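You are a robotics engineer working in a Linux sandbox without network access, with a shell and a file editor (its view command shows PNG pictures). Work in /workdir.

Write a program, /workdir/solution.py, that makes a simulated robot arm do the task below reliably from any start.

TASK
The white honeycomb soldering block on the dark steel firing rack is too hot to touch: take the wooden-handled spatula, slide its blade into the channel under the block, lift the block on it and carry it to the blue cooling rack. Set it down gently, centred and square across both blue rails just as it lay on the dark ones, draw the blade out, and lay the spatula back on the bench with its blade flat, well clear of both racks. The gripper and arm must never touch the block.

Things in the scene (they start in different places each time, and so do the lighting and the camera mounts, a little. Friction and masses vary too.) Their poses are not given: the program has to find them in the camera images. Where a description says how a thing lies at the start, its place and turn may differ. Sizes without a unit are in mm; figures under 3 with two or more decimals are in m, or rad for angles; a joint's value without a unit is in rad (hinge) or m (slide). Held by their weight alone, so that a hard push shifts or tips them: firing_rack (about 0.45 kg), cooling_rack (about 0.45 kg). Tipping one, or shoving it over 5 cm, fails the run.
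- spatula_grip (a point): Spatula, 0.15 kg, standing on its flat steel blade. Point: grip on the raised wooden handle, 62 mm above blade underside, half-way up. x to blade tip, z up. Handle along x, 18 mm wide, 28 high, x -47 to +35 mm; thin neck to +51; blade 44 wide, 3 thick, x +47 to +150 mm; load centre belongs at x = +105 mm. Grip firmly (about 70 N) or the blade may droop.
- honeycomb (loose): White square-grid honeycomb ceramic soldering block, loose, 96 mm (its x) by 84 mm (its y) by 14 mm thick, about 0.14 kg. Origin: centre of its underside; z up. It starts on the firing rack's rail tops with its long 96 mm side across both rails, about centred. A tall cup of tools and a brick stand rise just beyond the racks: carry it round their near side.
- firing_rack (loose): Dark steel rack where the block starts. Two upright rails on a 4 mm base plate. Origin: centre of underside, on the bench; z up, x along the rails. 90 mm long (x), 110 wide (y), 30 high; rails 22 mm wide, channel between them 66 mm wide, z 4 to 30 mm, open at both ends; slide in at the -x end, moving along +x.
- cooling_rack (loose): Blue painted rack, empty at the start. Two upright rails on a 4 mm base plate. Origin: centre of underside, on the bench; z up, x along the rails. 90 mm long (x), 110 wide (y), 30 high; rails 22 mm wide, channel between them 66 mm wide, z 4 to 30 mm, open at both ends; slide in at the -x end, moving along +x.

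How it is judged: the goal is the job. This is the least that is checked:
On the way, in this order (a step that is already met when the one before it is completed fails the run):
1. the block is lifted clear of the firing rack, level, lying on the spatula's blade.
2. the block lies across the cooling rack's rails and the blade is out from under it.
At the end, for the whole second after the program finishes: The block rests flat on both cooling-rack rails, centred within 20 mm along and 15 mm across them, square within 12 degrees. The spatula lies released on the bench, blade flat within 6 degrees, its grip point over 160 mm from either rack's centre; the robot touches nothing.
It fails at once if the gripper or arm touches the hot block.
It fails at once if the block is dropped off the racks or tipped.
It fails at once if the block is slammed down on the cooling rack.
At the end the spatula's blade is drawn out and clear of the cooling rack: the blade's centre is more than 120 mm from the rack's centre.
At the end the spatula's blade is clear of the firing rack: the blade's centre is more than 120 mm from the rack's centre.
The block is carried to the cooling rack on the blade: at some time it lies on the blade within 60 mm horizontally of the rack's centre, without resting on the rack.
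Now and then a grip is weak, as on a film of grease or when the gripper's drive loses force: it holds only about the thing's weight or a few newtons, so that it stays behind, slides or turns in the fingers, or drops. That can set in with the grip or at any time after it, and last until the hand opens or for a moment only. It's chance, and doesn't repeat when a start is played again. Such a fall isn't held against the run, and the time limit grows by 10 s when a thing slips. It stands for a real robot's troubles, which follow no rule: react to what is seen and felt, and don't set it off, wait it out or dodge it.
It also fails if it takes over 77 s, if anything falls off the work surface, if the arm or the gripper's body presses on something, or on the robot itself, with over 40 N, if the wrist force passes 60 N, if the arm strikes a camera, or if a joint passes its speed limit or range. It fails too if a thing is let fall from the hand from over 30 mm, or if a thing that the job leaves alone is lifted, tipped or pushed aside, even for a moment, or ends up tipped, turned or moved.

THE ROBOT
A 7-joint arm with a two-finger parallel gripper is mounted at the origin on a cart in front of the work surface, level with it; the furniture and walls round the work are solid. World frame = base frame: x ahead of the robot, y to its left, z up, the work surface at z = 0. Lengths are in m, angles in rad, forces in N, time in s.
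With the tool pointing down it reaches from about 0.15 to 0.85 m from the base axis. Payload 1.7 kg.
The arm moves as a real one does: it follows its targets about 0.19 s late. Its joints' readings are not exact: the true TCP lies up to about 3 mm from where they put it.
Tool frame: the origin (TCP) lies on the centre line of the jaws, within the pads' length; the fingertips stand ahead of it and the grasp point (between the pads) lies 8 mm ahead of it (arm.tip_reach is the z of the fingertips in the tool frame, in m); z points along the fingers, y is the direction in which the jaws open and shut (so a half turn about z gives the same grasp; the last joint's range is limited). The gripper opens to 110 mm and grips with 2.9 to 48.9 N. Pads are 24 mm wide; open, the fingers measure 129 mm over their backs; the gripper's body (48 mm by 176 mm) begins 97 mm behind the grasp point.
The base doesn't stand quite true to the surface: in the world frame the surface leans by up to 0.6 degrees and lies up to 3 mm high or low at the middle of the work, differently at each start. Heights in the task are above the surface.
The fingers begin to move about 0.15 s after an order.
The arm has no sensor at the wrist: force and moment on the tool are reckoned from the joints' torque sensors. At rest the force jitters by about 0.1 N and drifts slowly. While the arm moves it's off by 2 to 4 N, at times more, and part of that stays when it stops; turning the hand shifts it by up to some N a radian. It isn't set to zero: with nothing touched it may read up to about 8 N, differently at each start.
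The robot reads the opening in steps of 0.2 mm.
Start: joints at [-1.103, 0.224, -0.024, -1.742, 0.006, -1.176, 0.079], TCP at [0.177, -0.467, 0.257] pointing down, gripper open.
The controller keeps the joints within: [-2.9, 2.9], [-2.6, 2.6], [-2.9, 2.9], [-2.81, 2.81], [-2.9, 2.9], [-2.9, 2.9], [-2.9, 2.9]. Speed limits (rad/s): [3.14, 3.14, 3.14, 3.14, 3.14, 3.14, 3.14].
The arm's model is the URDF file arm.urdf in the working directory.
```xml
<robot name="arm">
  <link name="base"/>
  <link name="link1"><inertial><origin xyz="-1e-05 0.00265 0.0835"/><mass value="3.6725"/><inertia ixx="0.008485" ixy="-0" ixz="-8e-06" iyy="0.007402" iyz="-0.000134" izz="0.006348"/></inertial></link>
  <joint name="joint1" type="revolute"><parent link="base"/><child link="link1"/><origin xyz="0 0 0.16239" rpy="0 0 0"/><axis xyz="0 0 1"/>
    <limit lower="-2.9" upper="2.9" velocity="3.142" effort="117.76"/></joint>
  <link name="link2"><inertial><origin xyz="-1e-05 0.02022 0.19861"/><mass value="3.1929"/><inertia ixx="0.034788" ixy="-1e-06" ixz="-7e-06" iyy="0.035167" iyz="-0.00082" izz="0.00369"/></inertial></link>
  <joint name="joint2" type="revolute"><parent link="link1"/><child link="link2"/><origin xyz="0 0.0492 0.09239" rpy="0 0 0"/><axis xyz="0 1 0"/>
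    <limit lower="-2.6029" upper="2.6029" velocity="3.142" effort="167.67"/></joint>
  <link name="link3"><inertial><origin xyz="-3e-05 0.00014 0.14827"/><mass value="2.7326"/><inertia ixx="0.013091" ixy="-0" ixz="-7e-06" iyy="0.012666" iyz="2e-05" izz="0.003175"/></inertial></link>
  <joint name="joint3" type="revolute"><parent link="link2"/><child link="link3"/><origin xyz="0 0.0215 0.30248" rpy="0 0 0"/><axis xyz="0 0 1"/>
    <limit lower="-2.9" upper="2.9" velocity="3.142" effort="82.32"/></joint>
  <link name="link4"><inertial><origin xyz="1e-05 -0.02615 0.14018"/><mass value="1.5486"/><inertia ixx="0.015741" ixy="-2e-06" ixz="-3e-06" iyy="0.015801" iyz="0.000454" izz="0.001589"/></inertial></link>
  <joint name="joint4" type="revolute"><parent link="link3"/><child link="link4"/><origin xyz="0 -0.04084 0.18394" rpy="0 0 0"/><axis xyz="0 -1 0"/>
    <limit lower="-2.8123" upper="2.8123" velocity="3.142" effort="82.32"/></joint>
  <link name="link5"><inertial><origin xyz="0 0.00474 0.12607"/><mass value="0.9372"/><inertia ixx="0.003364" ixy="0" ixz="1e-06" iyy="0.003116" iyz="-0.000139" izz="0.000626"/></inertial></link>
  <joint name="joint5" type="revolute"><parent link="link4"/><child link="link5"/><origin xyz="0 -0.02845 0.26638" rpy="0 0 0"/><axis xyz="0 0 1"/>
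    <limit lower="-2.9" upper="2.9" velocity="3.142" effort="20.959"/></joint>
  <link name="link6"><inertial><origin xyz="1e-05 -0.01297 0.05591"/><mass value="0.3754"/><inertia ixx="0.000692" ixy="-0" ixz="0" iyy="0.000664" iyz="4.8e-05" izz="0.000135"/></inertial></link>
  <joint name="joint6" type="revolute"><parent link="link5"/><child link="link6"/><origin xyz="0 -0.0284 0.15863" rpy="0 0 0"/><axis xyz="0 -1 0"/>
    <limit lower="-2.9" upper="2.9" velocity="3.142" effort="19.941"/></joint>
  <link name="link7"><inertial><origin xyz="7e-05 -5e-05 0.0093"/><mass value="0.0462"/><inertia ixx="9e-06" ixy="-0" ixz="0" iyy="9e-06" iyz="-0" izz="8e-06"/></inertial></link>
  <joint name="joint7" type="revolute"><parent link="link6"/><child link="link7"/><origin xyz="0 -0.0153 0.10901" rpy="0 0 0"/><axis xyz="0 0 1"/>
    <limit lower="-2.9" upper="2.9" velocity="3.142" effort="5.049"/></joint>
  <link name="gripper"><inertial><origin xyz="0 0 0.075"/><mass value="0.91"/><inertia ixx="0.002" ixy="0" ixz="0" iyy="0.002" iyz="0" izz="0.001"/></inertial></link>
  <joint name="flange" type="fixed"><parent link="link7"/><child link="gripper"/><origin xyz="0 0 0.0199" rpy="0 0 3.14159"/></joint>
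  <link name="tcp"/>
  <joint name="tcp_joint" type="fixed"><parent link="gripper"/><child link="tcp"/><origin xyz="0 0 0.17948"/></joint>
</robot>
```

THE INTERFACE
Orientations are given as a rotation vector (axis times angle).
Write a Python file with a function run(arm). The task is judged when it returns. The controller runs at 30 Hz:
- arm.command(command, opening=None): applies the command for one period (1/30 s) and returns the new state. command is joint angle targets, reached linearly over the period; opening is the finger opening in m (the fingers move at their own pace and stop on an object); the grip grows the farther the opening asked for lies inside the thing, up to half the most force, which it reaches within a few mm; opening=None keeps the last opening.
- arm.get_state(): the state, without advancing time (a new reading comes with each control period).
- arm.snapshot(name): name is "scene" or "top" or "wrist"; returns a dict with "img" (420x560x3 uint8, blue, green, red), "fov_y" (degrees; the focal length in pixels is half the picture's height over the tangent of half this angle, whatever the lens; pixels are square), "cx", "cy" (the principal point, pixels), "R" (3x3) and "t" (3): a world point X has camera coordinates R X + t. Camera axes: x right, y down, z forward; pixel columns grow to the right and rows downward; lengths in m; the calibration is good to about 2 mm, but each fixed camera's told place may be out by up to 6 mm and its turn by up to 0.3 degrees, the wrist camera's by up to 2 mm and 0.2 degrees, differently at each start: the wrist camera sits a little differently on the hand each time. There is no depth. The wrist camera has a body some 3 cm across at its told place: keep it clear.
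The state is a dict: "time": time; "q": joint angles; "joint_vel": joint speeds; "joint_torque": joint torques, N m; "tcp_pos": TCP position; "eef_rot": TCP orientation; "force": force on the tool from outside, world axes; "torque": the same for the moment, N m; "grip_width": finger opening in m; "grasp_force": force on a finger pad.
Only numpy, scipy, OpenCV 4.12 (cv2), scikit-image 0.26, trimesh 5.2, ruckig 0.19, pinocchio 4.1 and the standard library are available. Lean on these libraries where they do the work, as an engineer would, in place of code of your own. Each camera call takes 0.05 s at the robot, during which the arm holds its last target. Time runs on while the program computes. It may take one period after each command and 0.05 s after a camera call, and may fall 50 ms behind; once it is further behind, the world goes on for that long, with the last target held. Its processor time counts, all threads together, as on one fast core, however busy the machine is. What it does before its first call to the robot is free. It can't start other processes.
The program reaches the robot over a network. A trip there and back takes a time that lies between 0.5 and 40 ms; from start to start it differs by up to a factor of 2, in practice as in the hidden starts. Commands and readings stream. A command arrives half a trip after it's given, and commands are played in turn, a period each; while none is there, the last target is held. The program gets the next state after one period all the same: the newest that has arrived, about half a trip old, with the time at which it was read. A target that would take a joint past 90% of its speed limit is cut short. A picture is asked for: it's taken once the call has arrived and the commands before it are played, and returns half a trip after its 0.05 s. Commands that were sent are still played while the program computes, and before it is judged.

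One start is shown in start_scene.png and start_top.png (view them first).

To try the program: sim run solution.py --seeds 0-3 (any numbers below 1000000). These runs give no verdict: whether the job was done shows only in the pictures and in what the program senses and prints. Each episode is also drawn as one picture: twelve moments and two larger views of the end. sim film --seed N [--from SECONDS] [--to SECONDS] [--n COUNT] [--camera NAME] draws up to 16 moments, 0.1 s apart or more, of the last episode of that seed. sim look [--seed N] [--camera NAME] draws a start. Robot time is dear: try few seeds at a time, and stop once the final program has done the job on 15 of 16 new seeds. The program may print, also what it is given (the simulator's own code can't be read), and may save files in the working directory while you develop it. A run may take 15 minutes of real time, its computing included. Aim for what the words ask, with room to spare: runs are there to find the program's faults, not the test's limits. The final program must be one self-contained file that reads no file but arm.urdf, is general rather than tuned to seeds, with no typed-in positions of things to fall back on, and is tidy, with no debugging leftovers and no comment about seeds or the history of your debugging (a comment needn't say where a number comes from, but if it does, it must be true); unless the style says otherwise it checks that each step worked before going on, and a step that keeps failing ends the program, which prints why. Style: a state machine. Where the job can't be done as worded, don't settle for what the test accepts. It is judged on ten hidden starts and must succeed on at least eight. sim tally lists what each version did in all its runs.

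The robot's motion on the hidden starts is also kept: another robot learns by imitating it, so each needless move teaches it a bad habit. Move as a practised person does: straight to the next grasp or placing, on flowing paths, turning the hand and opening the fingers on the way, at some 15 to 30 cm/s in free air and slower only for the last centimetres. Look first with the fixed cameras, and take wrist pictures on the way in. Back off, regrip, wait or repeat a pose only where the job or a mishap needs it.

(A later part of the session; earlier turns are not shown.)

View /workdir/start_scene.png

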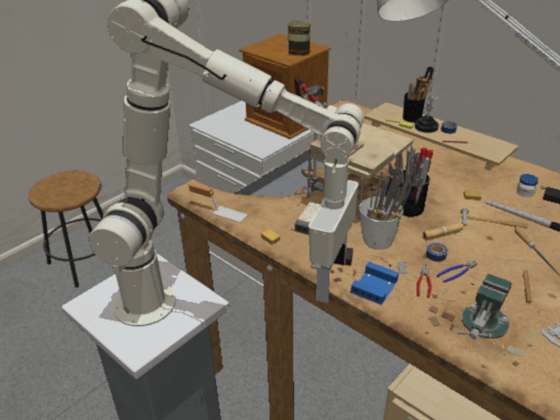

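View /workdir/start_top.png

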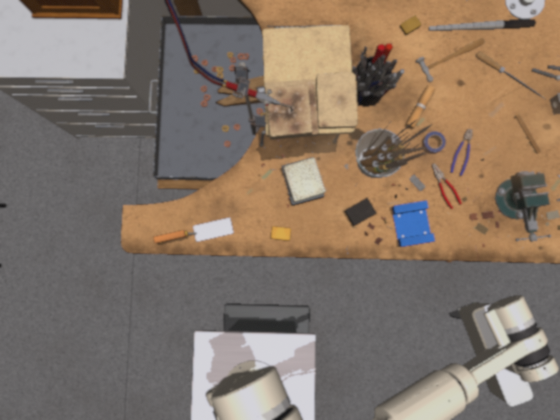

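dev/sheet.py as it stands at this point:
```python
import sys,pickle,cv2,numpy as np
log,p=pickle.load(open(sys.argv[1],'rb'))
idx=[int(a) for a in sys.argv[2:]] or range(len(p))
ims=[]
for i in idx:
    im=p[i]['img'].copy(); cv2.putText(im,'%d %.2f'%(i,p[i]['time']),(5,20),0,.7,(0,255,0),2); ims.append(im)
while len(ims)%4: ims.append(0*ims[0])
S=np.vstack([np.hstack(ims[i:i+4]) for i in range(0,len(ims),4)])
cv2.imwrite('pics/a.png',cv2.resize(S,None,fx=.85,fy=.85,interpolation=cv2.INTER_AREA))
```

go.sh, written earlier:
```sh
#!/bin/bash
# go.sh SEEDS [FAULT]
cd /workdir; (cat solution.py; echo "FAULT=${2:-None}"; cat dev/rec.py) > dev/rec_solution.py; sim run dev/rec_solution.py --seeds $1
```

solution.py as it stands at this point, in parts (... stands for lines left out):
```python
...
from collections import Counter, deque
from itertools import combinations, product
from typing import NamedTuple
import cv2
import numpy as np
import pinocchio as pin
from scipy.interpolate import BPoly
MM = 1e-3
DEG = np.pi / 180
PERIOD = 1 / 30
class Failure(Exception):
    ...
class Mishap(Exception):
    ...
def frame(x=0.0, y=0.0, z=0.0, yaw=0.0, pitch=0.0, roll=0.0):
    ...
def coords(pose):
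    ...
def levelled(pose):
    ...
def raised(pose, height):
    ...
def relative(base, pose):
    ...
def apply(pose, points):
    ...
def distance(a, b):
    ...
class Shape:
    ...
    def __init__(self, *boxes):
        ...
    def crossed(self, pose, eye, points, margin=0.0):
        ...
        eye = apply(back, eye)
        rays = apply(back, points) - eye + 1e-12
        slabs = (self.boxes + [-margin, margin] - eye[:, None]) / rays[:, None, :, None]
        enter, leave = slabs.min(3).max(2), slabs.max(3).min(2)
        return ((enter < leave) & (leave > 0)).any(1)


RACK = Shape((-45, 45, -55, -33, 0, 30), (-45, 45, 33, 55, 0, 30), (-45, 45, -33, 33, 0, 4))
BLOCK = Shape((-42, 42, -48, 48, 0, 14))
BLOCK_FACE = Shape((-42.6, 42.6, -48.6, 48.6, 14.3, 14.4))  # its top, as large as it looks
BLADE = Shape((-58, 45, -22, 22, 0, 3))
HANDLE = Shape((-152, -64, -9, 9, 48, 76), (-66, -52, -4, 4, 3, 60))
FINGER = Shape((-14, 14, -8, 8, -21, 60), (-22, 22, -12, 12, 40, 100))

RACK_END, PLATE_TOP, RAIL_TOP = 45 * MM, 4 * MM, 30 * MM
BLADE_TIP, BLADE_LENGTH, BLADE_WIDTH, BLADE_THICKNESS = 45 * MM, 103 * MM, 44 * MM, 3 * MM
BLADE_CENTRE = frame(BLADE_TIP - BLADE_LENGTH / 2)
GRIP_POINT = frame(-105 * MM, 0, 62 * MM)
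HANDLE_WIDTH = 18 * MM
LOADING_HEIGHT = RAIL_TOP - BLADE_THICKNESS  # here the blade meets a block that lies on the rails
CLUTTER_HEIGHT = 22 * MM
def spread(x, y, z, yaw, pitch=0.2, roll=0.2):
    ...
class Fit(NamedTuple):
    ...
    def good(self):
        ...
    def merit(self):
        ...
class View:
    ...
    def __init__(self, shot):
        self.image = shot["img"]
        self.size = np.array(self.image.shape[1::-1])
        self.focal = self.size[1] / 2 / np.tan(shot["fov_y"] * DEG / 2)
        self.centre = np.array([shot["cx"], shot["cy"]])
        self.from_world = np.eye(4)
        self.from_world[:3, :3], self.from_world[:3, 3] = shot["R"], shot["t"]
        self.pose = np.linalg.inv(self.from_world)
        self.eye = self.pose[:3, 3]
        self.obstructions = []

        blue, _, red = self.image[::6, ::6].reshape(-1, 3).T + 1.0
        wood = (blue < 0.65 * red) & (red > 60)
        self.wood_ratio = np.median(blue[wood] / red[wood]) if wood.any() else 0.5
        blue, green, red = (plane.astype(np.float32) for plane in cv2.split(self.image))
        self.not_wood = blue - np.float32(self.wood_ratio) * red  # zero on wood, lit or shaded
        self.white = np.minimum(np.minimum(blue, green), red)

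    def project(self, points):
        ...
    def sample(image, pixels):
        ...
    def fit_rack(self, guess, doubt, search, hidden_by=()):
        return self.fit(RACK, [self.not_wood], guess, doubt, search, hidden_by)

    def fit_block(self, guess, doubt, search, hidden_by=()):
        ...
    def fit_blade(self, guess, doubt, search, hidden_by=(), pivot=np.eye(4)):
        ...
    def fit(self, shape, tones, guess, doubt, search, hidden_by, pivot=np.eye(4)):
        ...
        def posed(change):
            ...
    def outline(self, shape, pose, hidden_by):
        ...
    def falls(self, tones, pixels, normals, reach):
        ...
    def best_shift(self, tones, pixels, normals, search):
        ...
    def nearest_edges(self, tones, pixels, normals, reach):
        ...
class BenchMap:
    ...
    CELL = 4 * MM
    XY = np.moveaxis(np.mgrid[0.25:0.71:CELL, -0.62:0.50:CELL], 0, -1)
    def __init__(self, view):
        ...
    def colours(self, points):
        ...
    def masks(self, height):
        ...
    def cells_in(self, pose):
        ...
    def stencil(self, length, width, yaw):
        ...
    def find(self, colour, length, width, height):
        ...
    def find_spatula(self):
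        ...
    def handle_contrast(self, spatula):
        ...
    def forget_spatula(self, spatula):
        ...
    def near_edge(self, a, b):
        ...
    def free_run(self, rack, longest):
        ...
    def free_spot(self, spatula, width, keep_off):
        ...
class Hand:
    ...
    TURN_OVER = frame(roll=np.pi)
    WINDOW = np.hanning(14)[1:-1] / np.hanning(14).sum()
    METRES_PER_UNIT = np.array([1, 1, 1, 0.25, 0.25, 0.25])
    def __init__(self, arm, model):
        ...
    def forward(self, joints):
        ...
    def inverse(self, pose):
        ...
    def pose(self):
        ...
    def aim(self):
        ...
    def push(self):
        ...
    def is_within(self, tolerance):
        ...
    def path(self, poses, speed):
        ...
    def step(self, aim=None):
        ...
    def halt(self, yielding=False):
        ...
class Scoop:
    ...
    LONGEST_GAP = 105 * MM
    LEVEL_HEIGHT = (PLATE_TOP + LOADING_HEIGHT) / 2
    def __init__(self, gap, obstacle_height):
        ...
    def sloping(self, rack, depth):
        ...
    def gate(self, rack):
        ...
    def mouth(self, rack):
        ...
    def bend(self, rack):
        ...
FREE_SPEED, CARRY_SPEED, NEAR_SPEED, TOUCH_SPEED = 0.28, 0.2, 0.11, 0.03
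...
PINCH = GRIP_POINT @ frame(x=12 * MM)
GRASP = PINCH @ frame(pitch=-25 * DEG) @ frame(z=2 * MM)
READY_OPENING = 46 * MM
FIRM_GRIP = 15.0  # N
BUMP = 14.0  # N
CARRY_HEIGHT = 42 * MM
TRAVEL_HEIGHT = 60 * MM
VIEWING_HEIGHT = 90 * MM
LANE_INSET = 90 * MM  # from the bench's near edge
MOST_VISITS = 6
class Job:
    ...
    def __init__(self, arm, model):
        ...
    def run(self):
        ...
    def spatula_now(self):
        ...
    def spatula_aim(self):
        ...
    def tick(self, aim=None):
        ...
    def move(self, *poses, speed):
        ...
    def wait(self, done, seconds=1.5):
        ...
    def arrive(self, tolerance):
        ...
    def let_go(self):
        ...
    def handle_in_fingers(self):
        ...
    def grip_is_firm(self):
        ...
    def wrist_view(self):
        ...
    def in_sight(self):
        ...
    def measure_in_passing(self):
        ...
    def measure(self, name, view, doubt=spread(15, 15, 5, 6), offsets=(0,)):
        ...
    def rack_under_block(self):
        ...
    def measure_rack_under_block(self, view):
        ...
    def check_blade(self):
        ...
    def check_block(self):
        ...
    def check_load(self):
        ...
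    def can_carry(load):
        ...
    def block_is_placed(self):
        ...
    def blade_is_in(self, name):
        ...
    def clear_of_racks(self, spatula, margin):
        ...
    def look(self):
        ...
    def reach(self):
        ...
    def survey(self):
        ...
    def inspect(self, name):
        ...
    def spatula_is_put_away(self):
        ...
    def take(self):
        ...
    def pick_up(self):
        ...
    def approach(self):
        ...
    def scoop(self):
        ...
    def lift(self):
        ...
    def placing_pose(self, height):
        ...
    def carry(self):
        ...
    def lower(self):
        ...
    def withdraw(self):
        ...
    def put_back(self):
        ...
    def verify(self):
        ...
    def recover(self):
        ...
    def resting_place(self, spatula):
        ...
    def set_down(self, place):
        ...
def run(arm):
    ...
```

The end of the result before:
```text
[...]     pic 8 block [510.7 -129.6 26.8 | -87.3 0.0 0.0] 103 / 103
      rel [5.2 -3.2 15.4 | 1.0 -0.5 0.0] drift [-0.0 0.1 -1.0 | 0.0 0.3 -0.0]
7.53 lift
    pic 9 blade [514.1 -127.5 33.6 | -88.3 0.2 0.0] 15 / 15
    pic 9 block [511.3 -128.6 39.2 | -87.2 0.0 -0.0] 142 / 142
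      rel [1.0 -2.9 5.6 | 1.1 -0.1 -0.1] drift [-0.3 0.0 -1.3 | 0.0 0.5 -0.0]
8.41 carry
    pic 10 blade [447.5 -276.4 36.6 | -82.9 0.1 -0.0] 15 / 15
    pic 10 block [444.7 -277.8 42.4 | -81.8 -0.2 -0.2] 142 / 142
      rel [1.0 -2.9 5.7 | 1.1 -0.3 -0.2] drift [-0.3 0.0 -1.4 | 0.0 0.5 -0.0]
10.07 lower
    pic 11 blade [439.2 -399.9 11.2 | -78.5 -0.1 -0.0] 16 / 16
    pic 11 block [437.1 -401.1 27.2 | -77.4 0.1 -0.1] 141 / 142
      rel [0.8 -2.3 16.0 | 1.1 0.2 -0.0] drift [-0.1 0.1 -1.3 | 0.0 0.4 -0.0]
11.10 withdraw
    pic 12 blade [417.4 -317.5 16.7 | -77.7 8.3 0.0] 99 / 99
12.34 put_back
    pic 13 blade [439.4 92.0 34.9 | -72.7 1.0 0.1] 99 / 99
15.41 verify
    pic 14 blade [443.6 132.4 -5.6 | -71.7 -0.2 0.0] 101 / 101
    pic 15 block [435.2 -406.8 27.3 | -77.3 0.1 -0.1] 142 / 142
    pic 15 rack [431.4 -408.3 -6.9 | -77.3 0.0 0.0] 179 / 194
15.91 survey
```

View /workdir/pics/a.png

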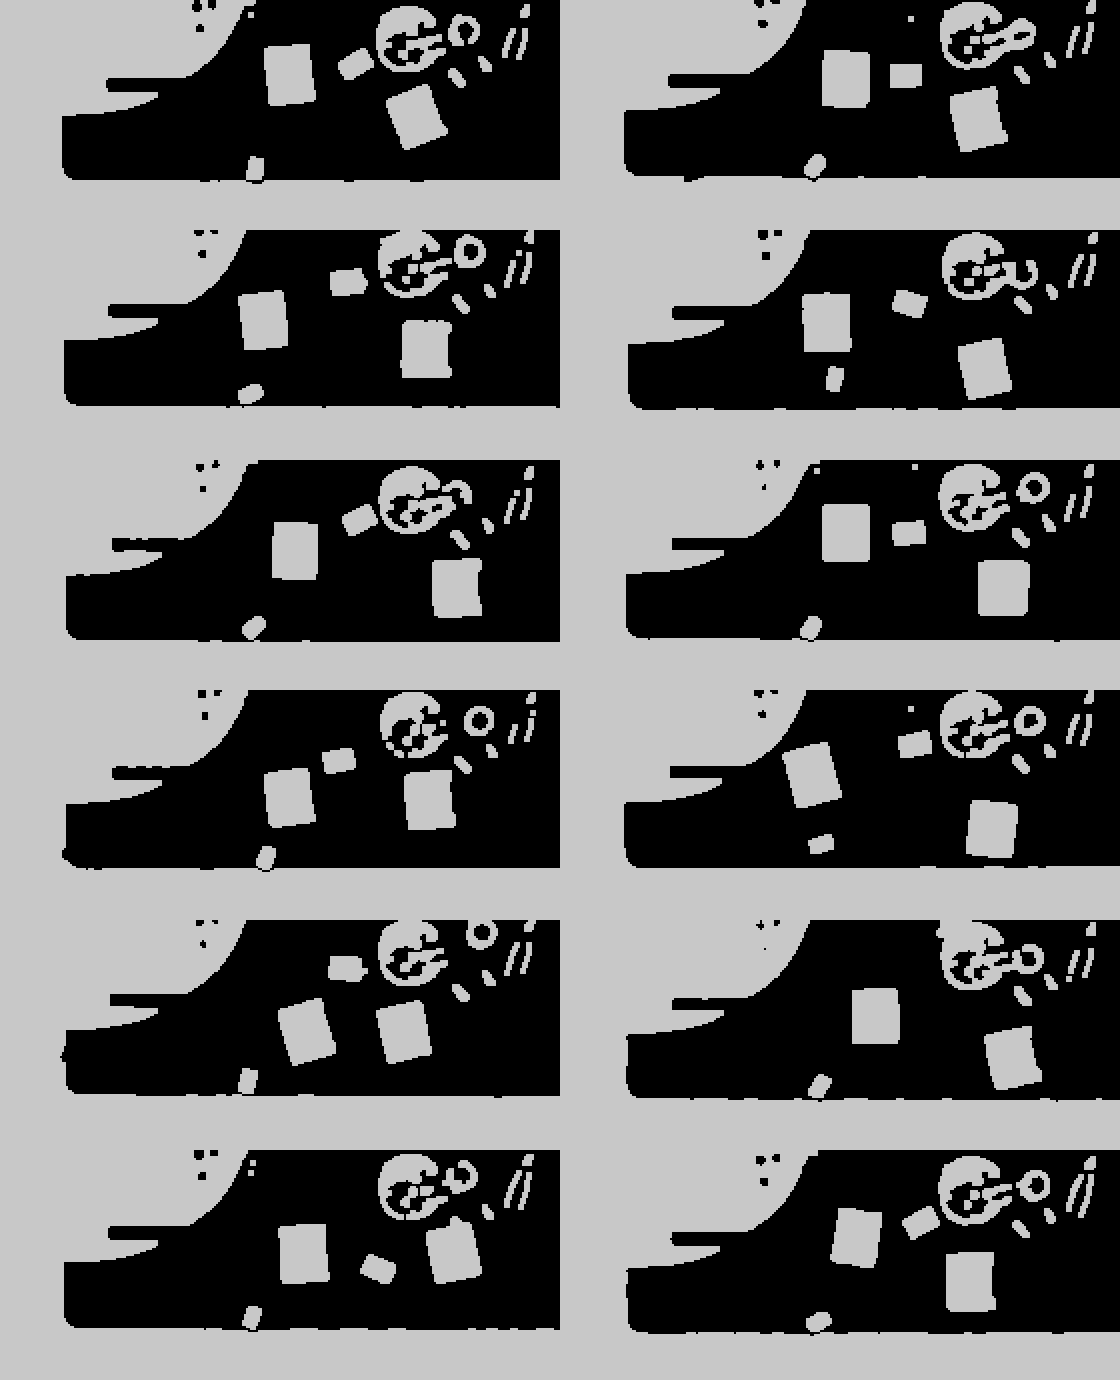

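```bash
cd /workdir; python3 - <<'E'
s=open('solution.py').read()
s=s.replace('''RACK = Shape((-45, 45, -55, -33, 0, 30), (-45, 45, 33, 55, 0, 30), (-45, 45, -33, 33, 0, 4))
BLOCK = Shape((-42, 42, -48, 48, 0, 14))
BLOCK_FACE = Shape((-42.6, 42.6, -48.6, 48.6, 14.3, 14.4))  # its top, as large as it looks
BLADE = Shape((-58, 45, -22, 22, 0, 3))
''','''# The outlines that are fitted, as large as they look in the pictures.
RACK = Shape((-44.7, 44.7, -54.7, -33, 0, 30), (-44.7, 44.7, 33, 54.7, 0, 30),
             (-44.7, 44.7, -33, 33, 0, 4))
BLOCK_FACE = Shape((-42.6, 42.6, -48.6, 48.6, 15.0, 15.1))
BLADE = Shape((-57.85, 44.85, -21.85, 21.85, 0, 3))
# What may hide them.
BLOCK = Shape((-42, 42, -48, 48, 0, 14))
''')
open('solution.py','w').write(s)
E
cat > dev/ana.py <<'E'
import sys; sys.path.insert(0,'.'); sys.path.insert(0,'dev')
from solution import *
import pickle,lib
def boxdist(P,boxes):
    d=np.maximum(boxes[None,:,:,0]-P[:,None],P[:,None]-boxes[None,:,:,1])
    return np.where((d<0).all(2),d.max(2),np.linalg.norm(np.maximum(d,0),axis=2)).min()
G=np.array([(x,y,z) for x in np.linspace(-58,45,36) for y in np.linspace(-22,22,9) for z in(0,3)])*MM
B=np.array([(x,y,0) for x in np.linspace(-42,42,15) for y in np.linspace(-48,48,17)])*MM
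rows=[]
for fn in sys.argv[1:]:
    log,p=pickle.load(open(fn,'rb')); m={}
    for s in log:
        if not s['holding']: continue
        S=lib.fk(s['q'])@Hand.TURN_OVER@s['held']; at=s['at']; st=s['state']
        def rec(k,v): m[k]=min(m.get(k,1),v)
        for r in('firing','cooling'): rec(st[:4]+':'+r[0],boxdist(apply(relative(at[r],S),G),RACK.boxes))
        if s['load'] is None and st in('approach','scoop','withdraw','put_back'): rec(st[:4]+':b',boxdist(apply(relative(at['block'],S),G),BLOCK.boxes))
        if s['load'] is not None:
            W=apply(S@s['load'],B); rec('cup',np.linalg.norm(W[:,:2]-[.615,-.315],axis=1).min()-.06); rec('edge',W[:,0].min()-.35+.048)
    t=np.array([s['time'] for s in log]); X=np.array([s['tcp_pos'] for s in log]); V=np.linalg.norm(X[2:]-X[:-2],axis=1)/(t[2:]-t[:-2])
    vz=[ (log[i+1]['tcp_pos'][2]-log[i-1]['tcp_pos'][2])/(t[i+1]-t[i-1]) for i,s in enumerate(log[:-1]) if s['state']=='lower' and abs((lib.fk(s['q'])@Hand.TURN_OVER@s['held'])[2,3]-s['at']['cooling'][2,3]-.027)<.002]
    print(fn[-13:-4],' '.join('%s %.0f'%(k,v*1e3) for k,v in m.items() if v<.03 or k in('cup','edge')),'| touch %.0f mm/s'%(-1e3*min(vz,default=0)),'gf %.1f'%min([s['grasp_force'] for s in log if s['holding']],default=0))
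    im=np.full((200,1500,3),255,np.uint8); k=1500/max(t[-1],17)
    for v in(.1,.2,.3): cv2.line(im,(0,int(195-v*550)),(1500,int(195-v*550)),(220,220,220))
    for c in p: cv2.line(im,(int(c['time']*k),0),(int(c['time']*k),200),(200,255,200))
    cv2.polylines(im,[np.int32(np.c_[t[1:-1]*k,195-V*550])],False,(200,0,0),2)
    cv2.polylines(im,[np.int32(np.c_[t*k,195-X[:,2]*700])],False,(0,0,200),1)
    for a,b in zip(log,log[1:]):
        if a['state']!=b['state']: cv2.putText(im,b['state'],(int(b['time']*k),12),0,.45,(0,0,0))
    rows.append(im)
cv2.imwrite('pics/b.png',np.vstack(rows[:8]))
E
dev/go.sh 0-5 | grep -v -e peaksx -e printed -e drawn; python3 dev/ana.py $(ls -tr data/r_*.pkl | tail -6)
```

View /workdir/pics/b.png

```text
seed 0: ran (17.61 s, 0.19 s of it while the program computed)
  peaks (forces smoothed over 0.04 s; joint_speed as a share of its limit): {'wrist_N': 3.78, 'joint_speed': 0.38}
    Done: the block is on the cooling rack and the spatula is back on the bench.
    data/r_528160869 minq 0.99 {'firing': 'd8 p9.1 m16.1', 'cooling': 'd8 p9.1 m16.1'}
    on firing [-1.7 -2.8 29.7 | -0.0 0.1 0.0] load [0.1 -2.4 2.7 | 0.0 0.1 0.0] on cooling [-0.2 0.6 29.1 | 0.0 0.3 0.0]
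seed 1: ran (16.92 s, 0.19 s of it while the program computed)
  peaks (forces smoothed over 0.04 s; joint_speed as a share of its limit): {'wrist_N': 4.07, 'joint_speed': 0.41}
    Done: the block is on the cooling rack and the spatula is back on the bench.
    data/r_528652279 minq 0.99 {'firing': 'd8 p9.1 m16.1', 'cooling': 'd8 p9.1 m16.1'}
    on firing [-4.7 -1.7 29.7 | -1.1 0.1 -0.1] load [-0.4 -1.1 3.3 | -1.1 -0.0 -0.1] on cooling [-0.1 -0.2 30.3 | 0.0 0.1 -0.1]
seed 2: ran (17.06 s, 0.19 s of it while the program computed)
  peaks (forces smoothed over 0.04 s; joint_speed as a share of its limit): {'wrist_N': 3.3, 'joint_speed': 0.37}
    Done: the block is on the cooling rack and the spatula is back on the bench.
    data/r_533189175 minq 0.68 {'firing': 'd8 p9.1 m16.1', 'cooling': 'd8 p9.1 m16.1'}
    on firing [2.6 0.4 29.9 | -0.7 0.1 0.0] load [1.4 0.7 2.5 | -0.6 0.1 0.0] on cooling [-0.1 0.7 26.9 | 0.1 0.4 -0.0]
seed 3: ran (17.8 s, 0.19 s of it while the program computed)
  peaks (forces smoothed over 0.04 s; joint_speed as a share of its limit): {'wrist_N': 3.27, 'joint_speed': 0.41}
    Done: the block is on the cooling rack and the spatula is back on the bench.
    data/r_527910864 minq 0.96 {'firing': 'd8 p9.1 m16.1', 'cooling': 'd8 p9.1 m16.1'}
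    on firing [-3.8 -2.4 28.4 | -0.6 0.1 0.1] load [-0.2 -1.5 3.4 | -0.6 0.0 0.0] on cooling [-0.1 0.3 29.8 | -0.0 0.2 0.1]
seed 4: ran (17.61 s, 0.21 s of it while the program computed)
  peaks (forces smoothed over 0.04 s; joint_speed as a share of its limit): {'wrist_N': 3.39, 'joint_speed': 0.38}
    Done: the block is on the cooling rack and the spatula is back on the bench.
    data/r_543565609 minq 0.91 {'firing': 'd8 p9.1 m16.1', 'cooling': 'd8 p9.1 m16.1'}
    on firing [1.0 3.0 30.4 | -0.6 -0.0 -0.0] load [0.2 3.3 3.7 | -0.6 0.0 -0.1] on cooling [-0.0 0.7 30.3 | 0.1 -0.0 -0.1]
seed 5: ran (21.74 s, 0.21 s of it while the program computed)
  peaks (forces smoothed over 0.04 s; joint_speed as a share of its limit): {'wrist_N': 3.69, 'joint_speed': 0.38}
    5.2 s, approach: the grip gave way
    Done: the block is on the cooling rack and the spatula is back on the bench.
    data/r_545755327 minq 0.34 {'firing': 'd8 p9.1 m16.1', 'cooling': 'd8 p9.1 m16.1'}
    on firing [4.5 -0.6 29.2 | -0.3 0.3 -0.0] load [-0.8 0.0 3.6 | -0.3 0.3 -0.0] on cooling [-0.4 0.1 30.0 | 0.0 0.3 -0.0]
6 run
527910864 appr:c 22 appr:b 28 scoo:f 10 scoo:b 7 lift:f 9 cup 62 edge 68 carr:f 12 carr:c 12 lowe:c 8 with:c 9 with:b 8 put_:c 14 put_:b 14 | touch 34 mm/s gf 24.3
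528160869 scoo:f 10 scoo:b 8 lift:f 10 cup 40 edge 97 carr:f 11 carr:c 13 lowe:c 8 with:c 8 with:b 9 put_:c 14 put_:b 13 | touch 35 mm/s gf 24.4
528652279 appr:b 29 scoo:f 10 scoo:b 7 lift:f 9 cup 25 edge 97 carr:f 12 carr:c 13 lowe:c 8 with:c 9 with:b 9 put_:c 14 put_:b 14 | touch 32 mm/s gf 24.3
533189175 scoo:f 10 scoo:b 8 lift:f 10 cup 35 edge 105 carr:f 12 carr:c 12 lowe:c 10 with:c 8 with:b 6 put_:f 16 put_:c 13 put_:b 13 | touch 37 mm/s gf 24.3
543565609 scoo:f 10 scoo:b 8 lift:f 10 cup 55 edge 97 carr:f 11 carr:c 12 lowe:c 7 with:c 5 with:b 10 put_:f 21 put_:c 14 put_:b 14 | touch 35 mm/s gf 24.4
545755327 scoo:f 10 scoo:b 8 lift:f 10 cup 55 edge 99 carr:f 14 carr:c 12 lowe:c 9 with:c 9 with:b 8 put_:c 14 put_:b 14 | touch 29 mm/s gf 13.7
```

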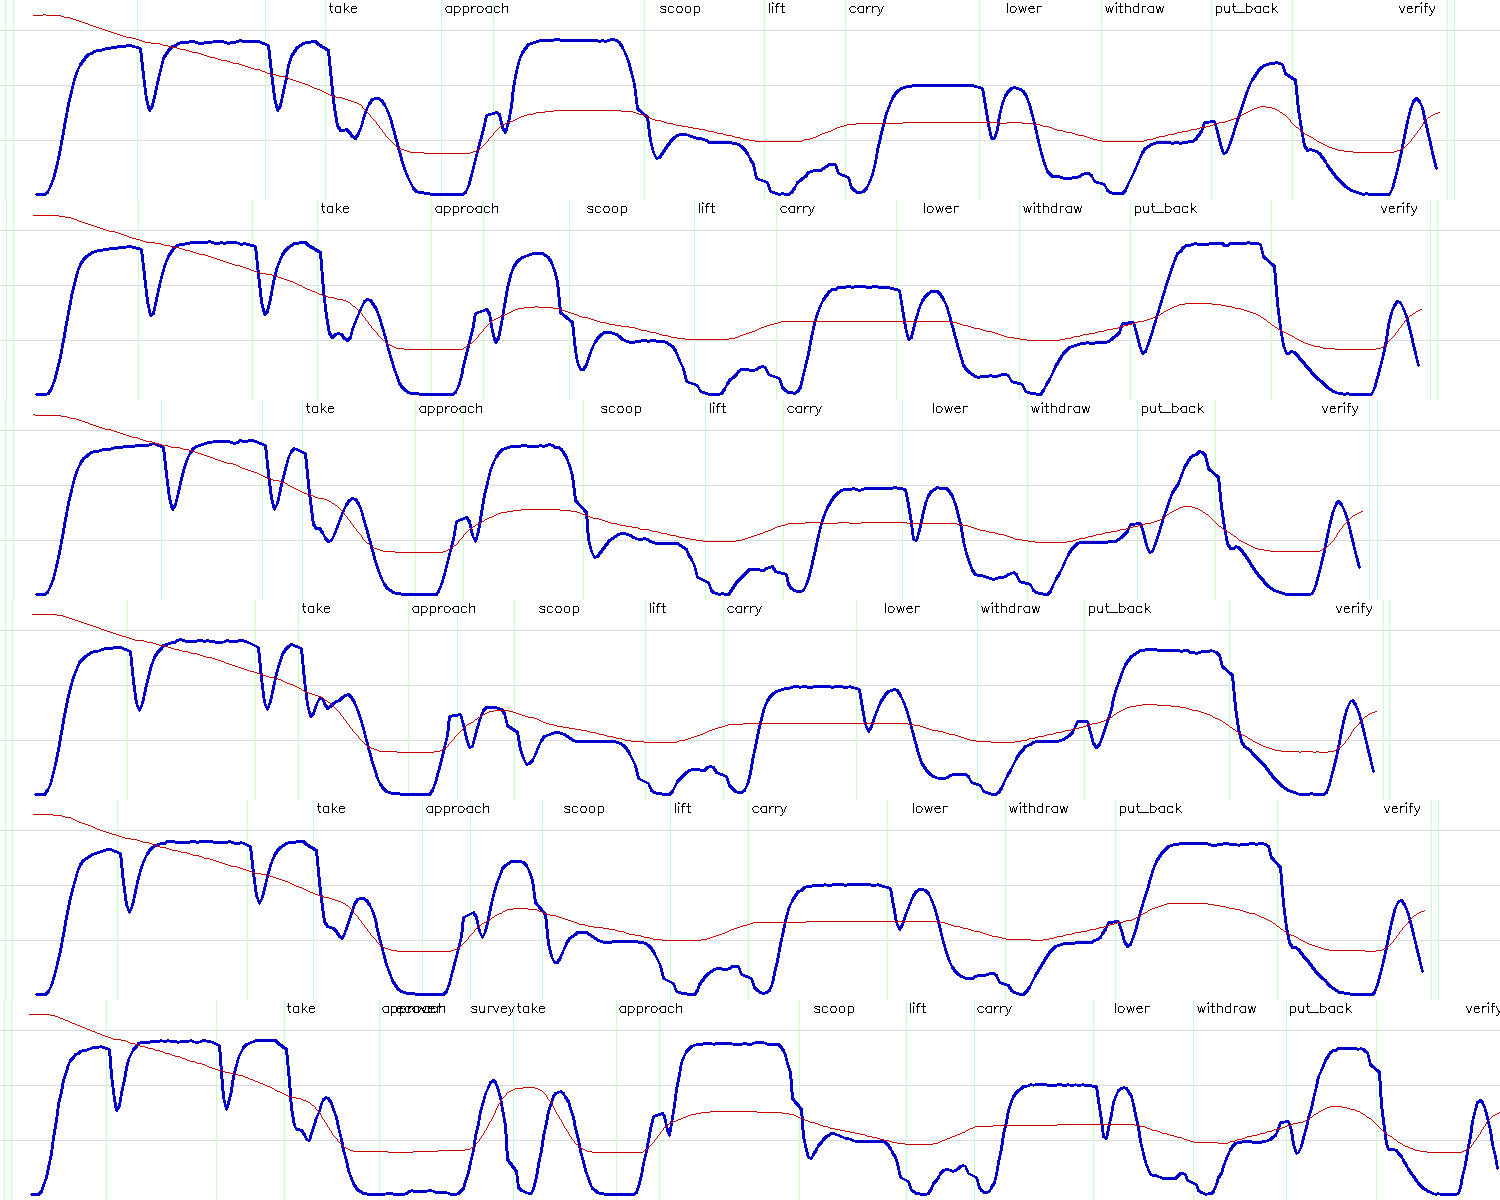

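```bash
cd /workdir; head -40 data/r_545755327.txt; echo; cat data/r_533189175.txt; python3 - <<'E'
import pickle,numpy as np
log,p=pickle.load(open('data/r_545755327.pkl','rb'))
for s in log:
    if 4.75<s['time']<6.2: print('%.2f %s z%.1f f%.1f w%.1f'%(s['time'],s['state'],s['tcp_pos'][2]*1e3,s['grasp_force'],s['grip_width']*1e3))
E
python3 dev/sheet.py data/r_533189175.pkl 2 3 4 5 7 8 9 10 11 12 14 15
```

View /workdir/pics/a.png

```text
0.00 look
0.00 reach
    pic 2 block [455.1 -390.1 23.1 | -90.7 0.0 -0.0] 135 / 136
    pic 2 rack [454.2 -385.1 -6.9 | -90.3 -0.0 0.0] 71 / 78
    pic 2 rack [454.2 -385.0 -6.9 | -90.2 -0.0 -0.0] 70 / 79
    pic 3 rack [561.0 -73.1 -4.9 | -91.0 0.0 -0.0] 168 / 183
    pic 4 blade [408.0 199.8 -2.8 | -75.6 -0.0 0.0] 107 / 107
3.76 survey
3.76 take
    pic 5 blade [407.9 198.6 -3.1 | -75.7 0.2 0.0] 99 / 99
5.04 approach
5.22 recover
6.33 survey
    pic 6 blade [407.3 198.7 -4.0 | -75.8 0.0 0.0] 101 / 101
    pic 6 blade [407.3 198.6 -4.1 | -75.8 0.0 0.0] 112 / 112
    pic 6 blade [407.3 198.6 -4.2 | -75.8 0.0 0.0] 101 / 101
    pic 6 blade [401.6 221.1 -3.6 | -75.7 0.0 0.0] 63 / 112
    pic 6 blade [421.8 141.0 -3.6 | -76.0 -0.0 0.0] 36 / 107
6.86 take
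    pic 7 blade [407.2 198.2 -3.4 | -75.8 0.0 0.0] 99 / 99
8.24 approach
    pic 8 blade [406.6 195.3 16.3 | -75.8 0.1 -0.1] 100 / 100
    pic 9 blade [451.6 -243.4 35.9 | -90.1 8.9 -0.0] 100 / 100
10.96 scoop
    pic 10 blade [454.9 -387.2 9.2 | -90.3 0.3 0.0] 19 / 19
    pic 10 block [453.6 -389.6 22.4 | -90.6 0.3 -0.0] 142 / 142
      rel [2.4 -1.3 13.1 | -0.3 0.0 -0.1] drift [0.0 -0.0 -0.1 | -0.0 0.1 0.0]
12.16 lift
    pic 11 blade [453.8 -390.6 30.9 | -90.3 0.0 0.0] 14 / 14
    pic 11 block [453.9 -389.8 34.5 | -90.7 0.3 0.0] 142 / 142
      rel [-0.8 0.0 3.6 | -0.3 0.3 -0.0] drift [-0.1 0.0 -0.1 | -0.0 0.1 0.0]
13.07 carry
    pic 12 blade [481.4 -160.9 37.1 | -90.5 0.2 0.1] 14 / 14
    pic 12 block [481.4 -160.2 41.0 | -90.8 0.5 0.0] 142 / 142
      rel [-0.7 0.0 3.9 | -0.3 0.3 -0.0] drift [-0.3 0.0 -0.3 | -0.0 0.3 0.0]
15.01 lower
    pic 13 blade [561.2 -74.2 13.6 | -90.7 -0.2 0.0] 16 / 16
    pic 13 block [561.1 -72.7 25.1 | -91.0 0.3 -0.0] 142 / 142
      rel [-1.4 -0.2 11.5 | -0.3 0.5 -0.1] drift [0.0 0.0 0.1 | 0.0 0.0 0.0]
16.04 withdraw

0.00 look
0.00 reach
    pic 2 rack [470.6 -351.5 -4.3 | -90.7 0.0 0.0] 131 / 194
    pic 3 block [518.8 -27.6 25.3 | -84.1 0.0 0.0] 129 / 139
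    pic 3 rack [518.3 -26.7 -4.7 | -83.4 0.0 -0.0] 94 / 106
    pic 3 rack [520.9 -28.2 -4.7 | -85.3 -0.0 0.0] 56 / 91
    pic 4 blade [466.7 127.9 -3.2 | -60.5 0.0 -0.0] 104 / 104
3.30 survey
3.30 take
    pic 5 blade [466.9 126.4 -3.6 | -61.0 0.3 0.1] 99 / 99
4.55 approach
    pic 6 blade [465.2 125.0 11.7 | -61.1 0.5 -0.3] 100 / 100
    pic 7 blade [497.0 108.3 43.0 | -79.2 7.7 0.2] 100 / 100
6.07 scoop
    pic 8 blade [517.7 -24.3 10.9 | -83.5 0.4 -0.0] 20 / 20
    pic 8 block [519.0 -29.3 25.2 | -84.1 0.1 0.0] 103 / 103
      rel [5.0 0.7 14.3 | -0.7 -0.3 0.1] drift [-0.1 -0.2 -0.2 | -0.1 0.2 -0.0]
7.23 lift
    pic 9 blade [518.3 -27.6 31.8 | -83.5 0.1 0.0] 16 / 16
    pic 9 block [519.2 -28.9 34.3 | -84.0 0.2 0.0] 131 / 142
      rel [1.4 0.7 2.5 | -0.6 0.1 0.0] drift [-0.3 -0.1 -0.4 | -0.1 0.3 -0.0]
8.12 carry
    pic 10 blade [457.1 -226.5 37.9 | -87.6 0.0 -0.0] 16 / 16
    pic 10 block [457.9 -227.9 40.5 | -88.2 0.0 -0.0] 141 / 142
      rel [1.4 0.7 2.6 | -0.6 0.0 -0.0] drift [-0.3 -0.1 -0.3 | -0.1 0.3 -0.0]
9.97 lower
    pic 11 blade [470.2 -350.3 13.9 | -90.1 -0.1 -0.0] 18 / 18
    pic 11 block [471.3 -351.4 22.6 | -90.6 0.4 -0.0] 136 / 142
      rel [1.2 1.1 8.6 | -0.5 0.5 -0.0] drift [-0.2 -0.1 -0.1 | -0.1 0.2 -0.0]
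11.01 withdraw
    pic 12 blade [470.7 -264.9 18.4 | -90.8 8.7 -0.1] 100 / 100
12.22 put_back
    pic 13 blade [467.8 89.8 36.5 | -64.1 1.2 0.1] 100 / 100
15.10 verify
    pic 14 blade [466.7 128.2 -3.8 | -60.4 0.4 -0.0] 101 / 101
    pic 15 block [474.9 -353.5 22.6 | -90.5 0.4 -0.0] 142 / 142
    pic 15 rack [468.4 -353.6 -4.4 | -90.2 0.0 0.0] 186 / 187
15.60 survey
4.78 take z62.8 f0.0 w45.9
4.81 take z62.3 f0.0 w45.4
4.84 take z62.1 f0.0 w42.5
4.88 take z61.9 f0.0 w38.4
4.91 take z61.7 f0.0 w33.5
4.94 take z61.7 f0.0 w28.6
4.97 take z61.6 f0.0 w23.4
5.01 take z61.6 f0.5 w18.1
5.04 take z61.6 f24.4 w17.9
5.16 approach z61.5 f24.4 w17.9
5.19 approach z61.5 f24.4 w17.9
5.22 approach z61.4 f13.7 w17.9
5.26 recover z61.3 f5.6 w17.9
5.29 recover z61.3 f4.4 w18.1
5.33 recover z61.2 f4.2 w18.1
5.36 recover z61.2 f4.1 w18.1
5.39 recover z61.2 f4.1 w18.1
5.42 recover z61.2 f4.1 w18.1
5.46 recover z61.2 f4.1 w18.1
5.49 recover z61.2 f4.1 w18.1
5.53 recover z61.3 f4.1 w18.1
5.56 recover z61.3 f4.1 w18.1
5.59 recover z61.5 f4.1 w18.1
5.62 recover z61.5 f4.1 w18.1
5.66 recover z61.6 f4.1 w18.1
5.69 recover z61.7 f4.1 w18.1
5.72 recover z61.9 f4.1 w18.1
5.76 recover z62.1 f4.1 w18.1
5.79 recover z62.3 f4.1 w18.1
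5.83 recover z62.6 f4.1 w18.1
5.86 recover z62.7 f4.1 w18.1
5.89 recover z62.8 f4.1 w18.1
5.92 recover z63.0 f4.1 w18.1
5.96 recover z63.1 f0.0 w18.6
5.99 recover z63.2 f0.0 w21.5
6.03 recover z63.2 f0.0 w25.6
6.06 recover z63.3 f0.0 w30.4
6.09 recover z63.4 f0.0 w35.4
6.12 recover z63.4 f0.0 w40.4
6.16 recover z63.4 f0.0 w43.2
6.19 recover z63.4 f0.0 w44.5
```

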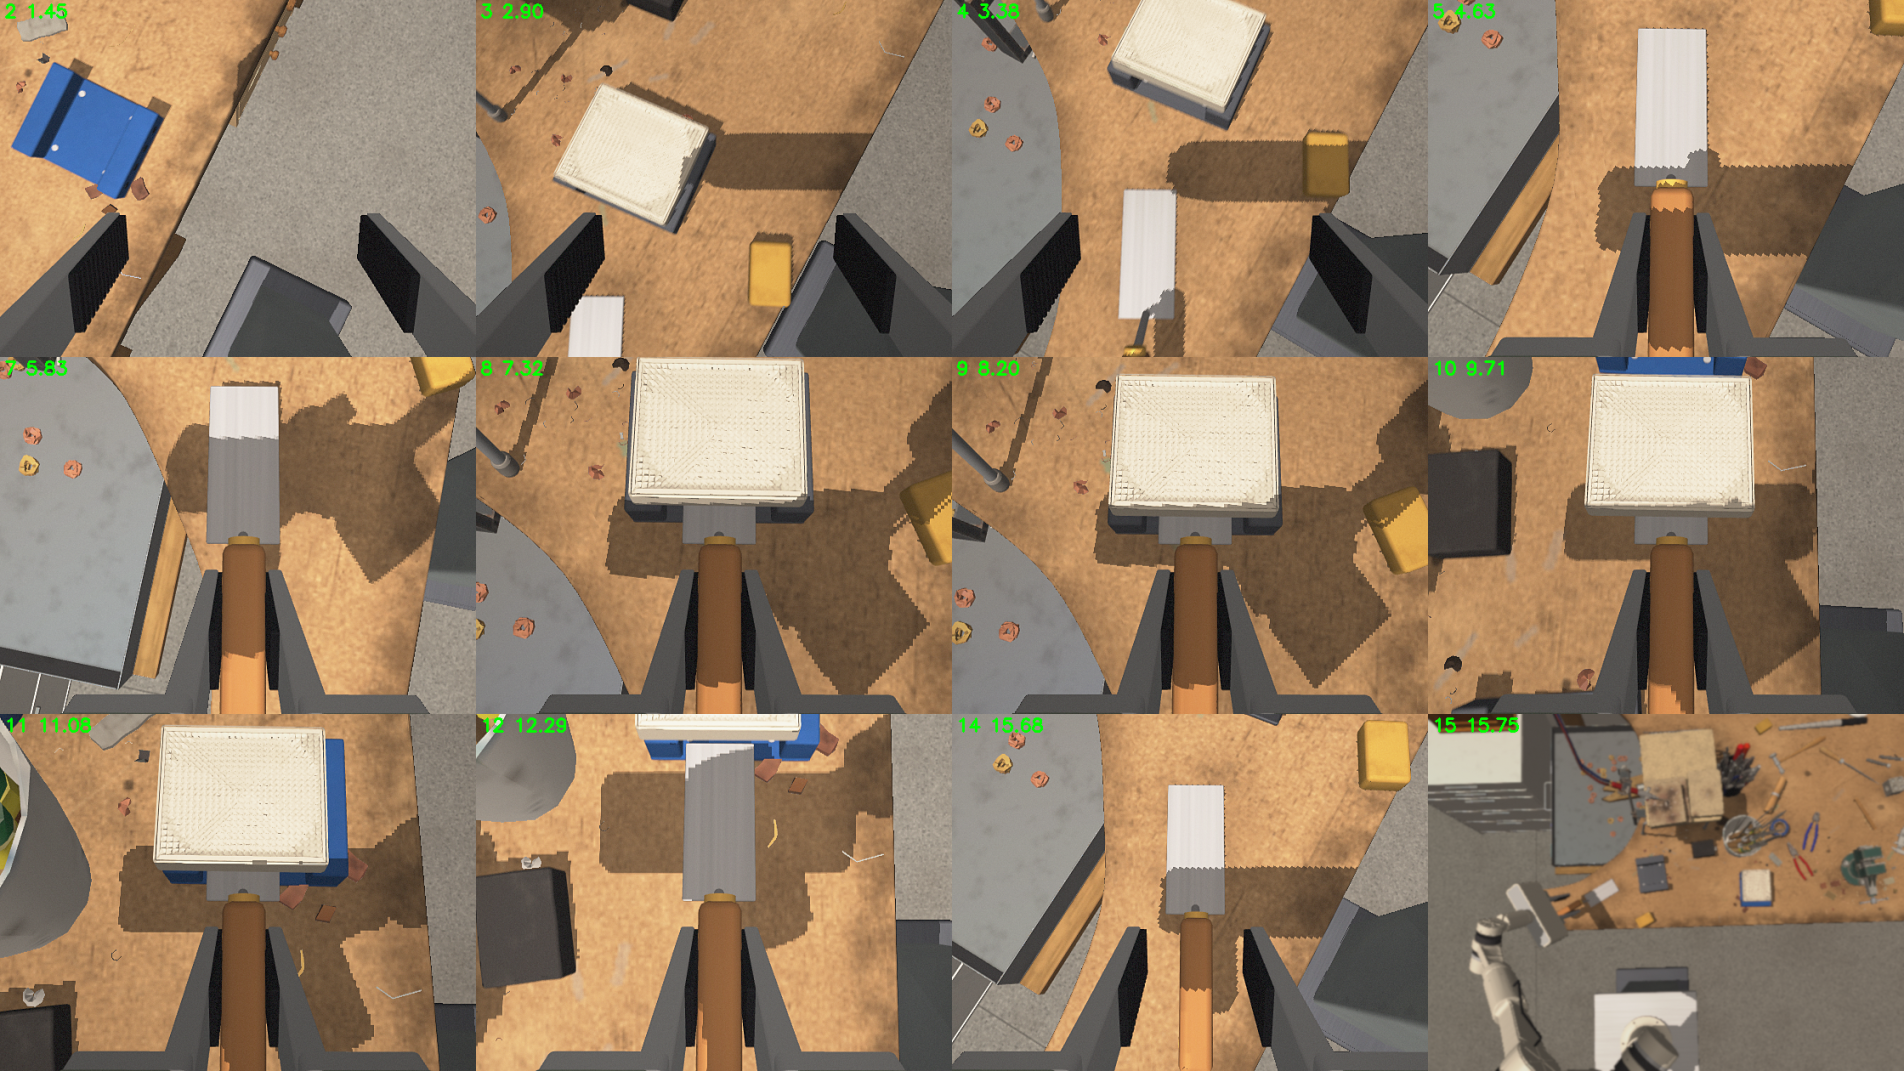

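```bash
cd /workdir; python3 - <<'E'
s=open('solution.py').read()
s=s.replace('''        self.not_wood = blue - np.float32(self.wood_ratio) * red  # zero on wood, lit or shaded
''','''        self.not_wood = blue - np.float32(self.wood_ratio) * red  # zero on wood, lit or shaded
        self.coolness = 160 * (blue - red) / (blue + red + 10)  # alike on a rack's top and sides
''')
s=s.replace("self.fit(RACK, [self.not_wood],","self.fit(RACK, [self.coolness],")
open('solution.py','w').write(s)
E
cat > dev/t6.py <<'E'
import sys; sys.path.insert(0,'.'); sys.path.insert(0,'dev')
from solution import *
import pickle,glob,lib,time
np.set_printoptions(precision=1,suppress=True,linewidth=200)
rng=np.random.default_rng(0)
fs=sys.argv[1:] or sorted(glob.glob('data/r_*.txt'))
for fn in fs:
    log,p=pickle.load(open(fn[:-3]+'pkl','rb'))
    mount=relative(lib.fk(log[0]['q'])@Hand.TURN_OVER,View(p[0]).pose)
    at=[s for s in log if s['state']=='take'][0]['at']; out=[]
    for c in p[2:]:
        if c['time']>[s for s in log if s['state']=='take'][0]['time']+.05: break
        v=View(c); H=v.pose@np.linalg.inv(mount); v.obstructions=[(FINGER,H@frame(y=y)) for y in(-.061,.061)]
        for n,f in(('block',v.fit_block),('cooling',v.fit_rack),('spatula',v.fit_blade)):
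            u=v.project(at[n][:3,3])
            if not(90<u[0]<470 and 55<u[1]<(300 if n=='spatula' else 200)): continue
            R=[]
            for k in range(25):
                g=frame(*rng.uniform(-.012,.012,2),rng.uniform(-.003,.008))@at[n]@frame(yaw=rng.uniform(-5,5)*DEG)
                r=f(g,spread(15,15,5,6),32); R.append(np.r_[coords(relative(at[n],r.pose))[:4]*[1e3,1e3,1e3,1/DEG],r.matched/r.visible])
            R=np.array(R); m=np.median(R,0); bad=np.abs(R-m)[:,:4].max(1)>1.5
            out.append('%s %s q%.2f bad %d %s'%(n[:4],m[:4],m[4],bad.sum(),np.round(R[bad,4].max(),2) if bad.any() else ''))
            if n=='block':
                b=at[n]; r=v.fit_rack(raised(b,-.03),spread(3,3,.3,2),8,[(BLOCK,b)]); out.append('fire %s q%.2f'%(coords(relative(at['firing'],r.pose))[[0,1,3]]*[1e3,1e3,1/DEG],r.matched/r.visible))
    print(fn[7:-4],' | '.join(out))
E
python3 dev/t6.py
```

```text
456183273 bloc [-0.  -0.  -0.7 -0. ] q0.97 bad 0  | fire [-0.3 -0.2  0.2] q0.99 | cool [-0.5 -0.6  2.3 -0. ] q0.99 bad 0  | spat [-0.  -0.   1.1  0. ] q0.98 bad 0 
482104804 cool [ 0.1 -0.3  1.  -0. ] q0.99 bad 0  | bloc [-0.   0.  -0.7  0. ] q0.89 bad 0  | fire [-0.2  0.2  0. ] q0.93 | spat [-0.  -0.1  0.9 -0. ] q0.99 bad 2 0.92
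527910864 bloc [ 0.   0.  -0.1 -0. ] q0.98 bad 0  | fire [0.1 0.2 0.1] q1.00 | cool [ 0.   0.1 -0.  -0. ] q0.98 bad 0  | spat [-0.   0.  -0.2  0. ] q0.98 bad 0 
528160869 cool [ 0.1  0.   0.1 -0. ] q1.00 bad 0  | bloc [-0. -0.  0. -0.] q1.00 bad 0  | fire [-6.7 -5.  -1.7] q1.00 | spat [-0.   0.   0.2 -0. ] q0.98 bad 0 
528652279 bloc [ 0.  0. -0. -0.] q1.00 bad 0  | fire [-0.2 -2.8  0.3] q0.95 | cool [ 0.   0.1 -0.1 -0. ] q0.99 bad 0  | spat [ 0.  -0.  -0.1  0. ] q0.98 bad 0 
533189175 cool [-0.1 -6.1 -3.7 -0. ] q0.98 bad 0  | bloc [-0.   0.  -0.1  0. ] q0.92 bad 0  | fire [0.2 0.2 0. ] q1.00 | spat [-0.  0. -0.  0.] q0.98 bad 0 
543565609 cool [ 0.   0.1 -0.  -0. ] q1.00 bad 0  | bloc [ 0.   0.  -0.1 -0. ] q1.00 bad 0  | fire [-0.1  0.2 -0.1] q1.00 | spat [ 0.   0.  -0.2 -0. ] q0.98 bad 2 0.6
545755327 bloc [-0.   0.1 -0.3  0. ] q0.99 bad 0  | fire [ 0.1  0.2 -0. ] q1.00 | cool [ 0.   0.2 -0.2  0. ] q1.00 bad 0  | spat [ 0.  -0.  -0.3  0. ] q0.97 bad 2 0.71
```

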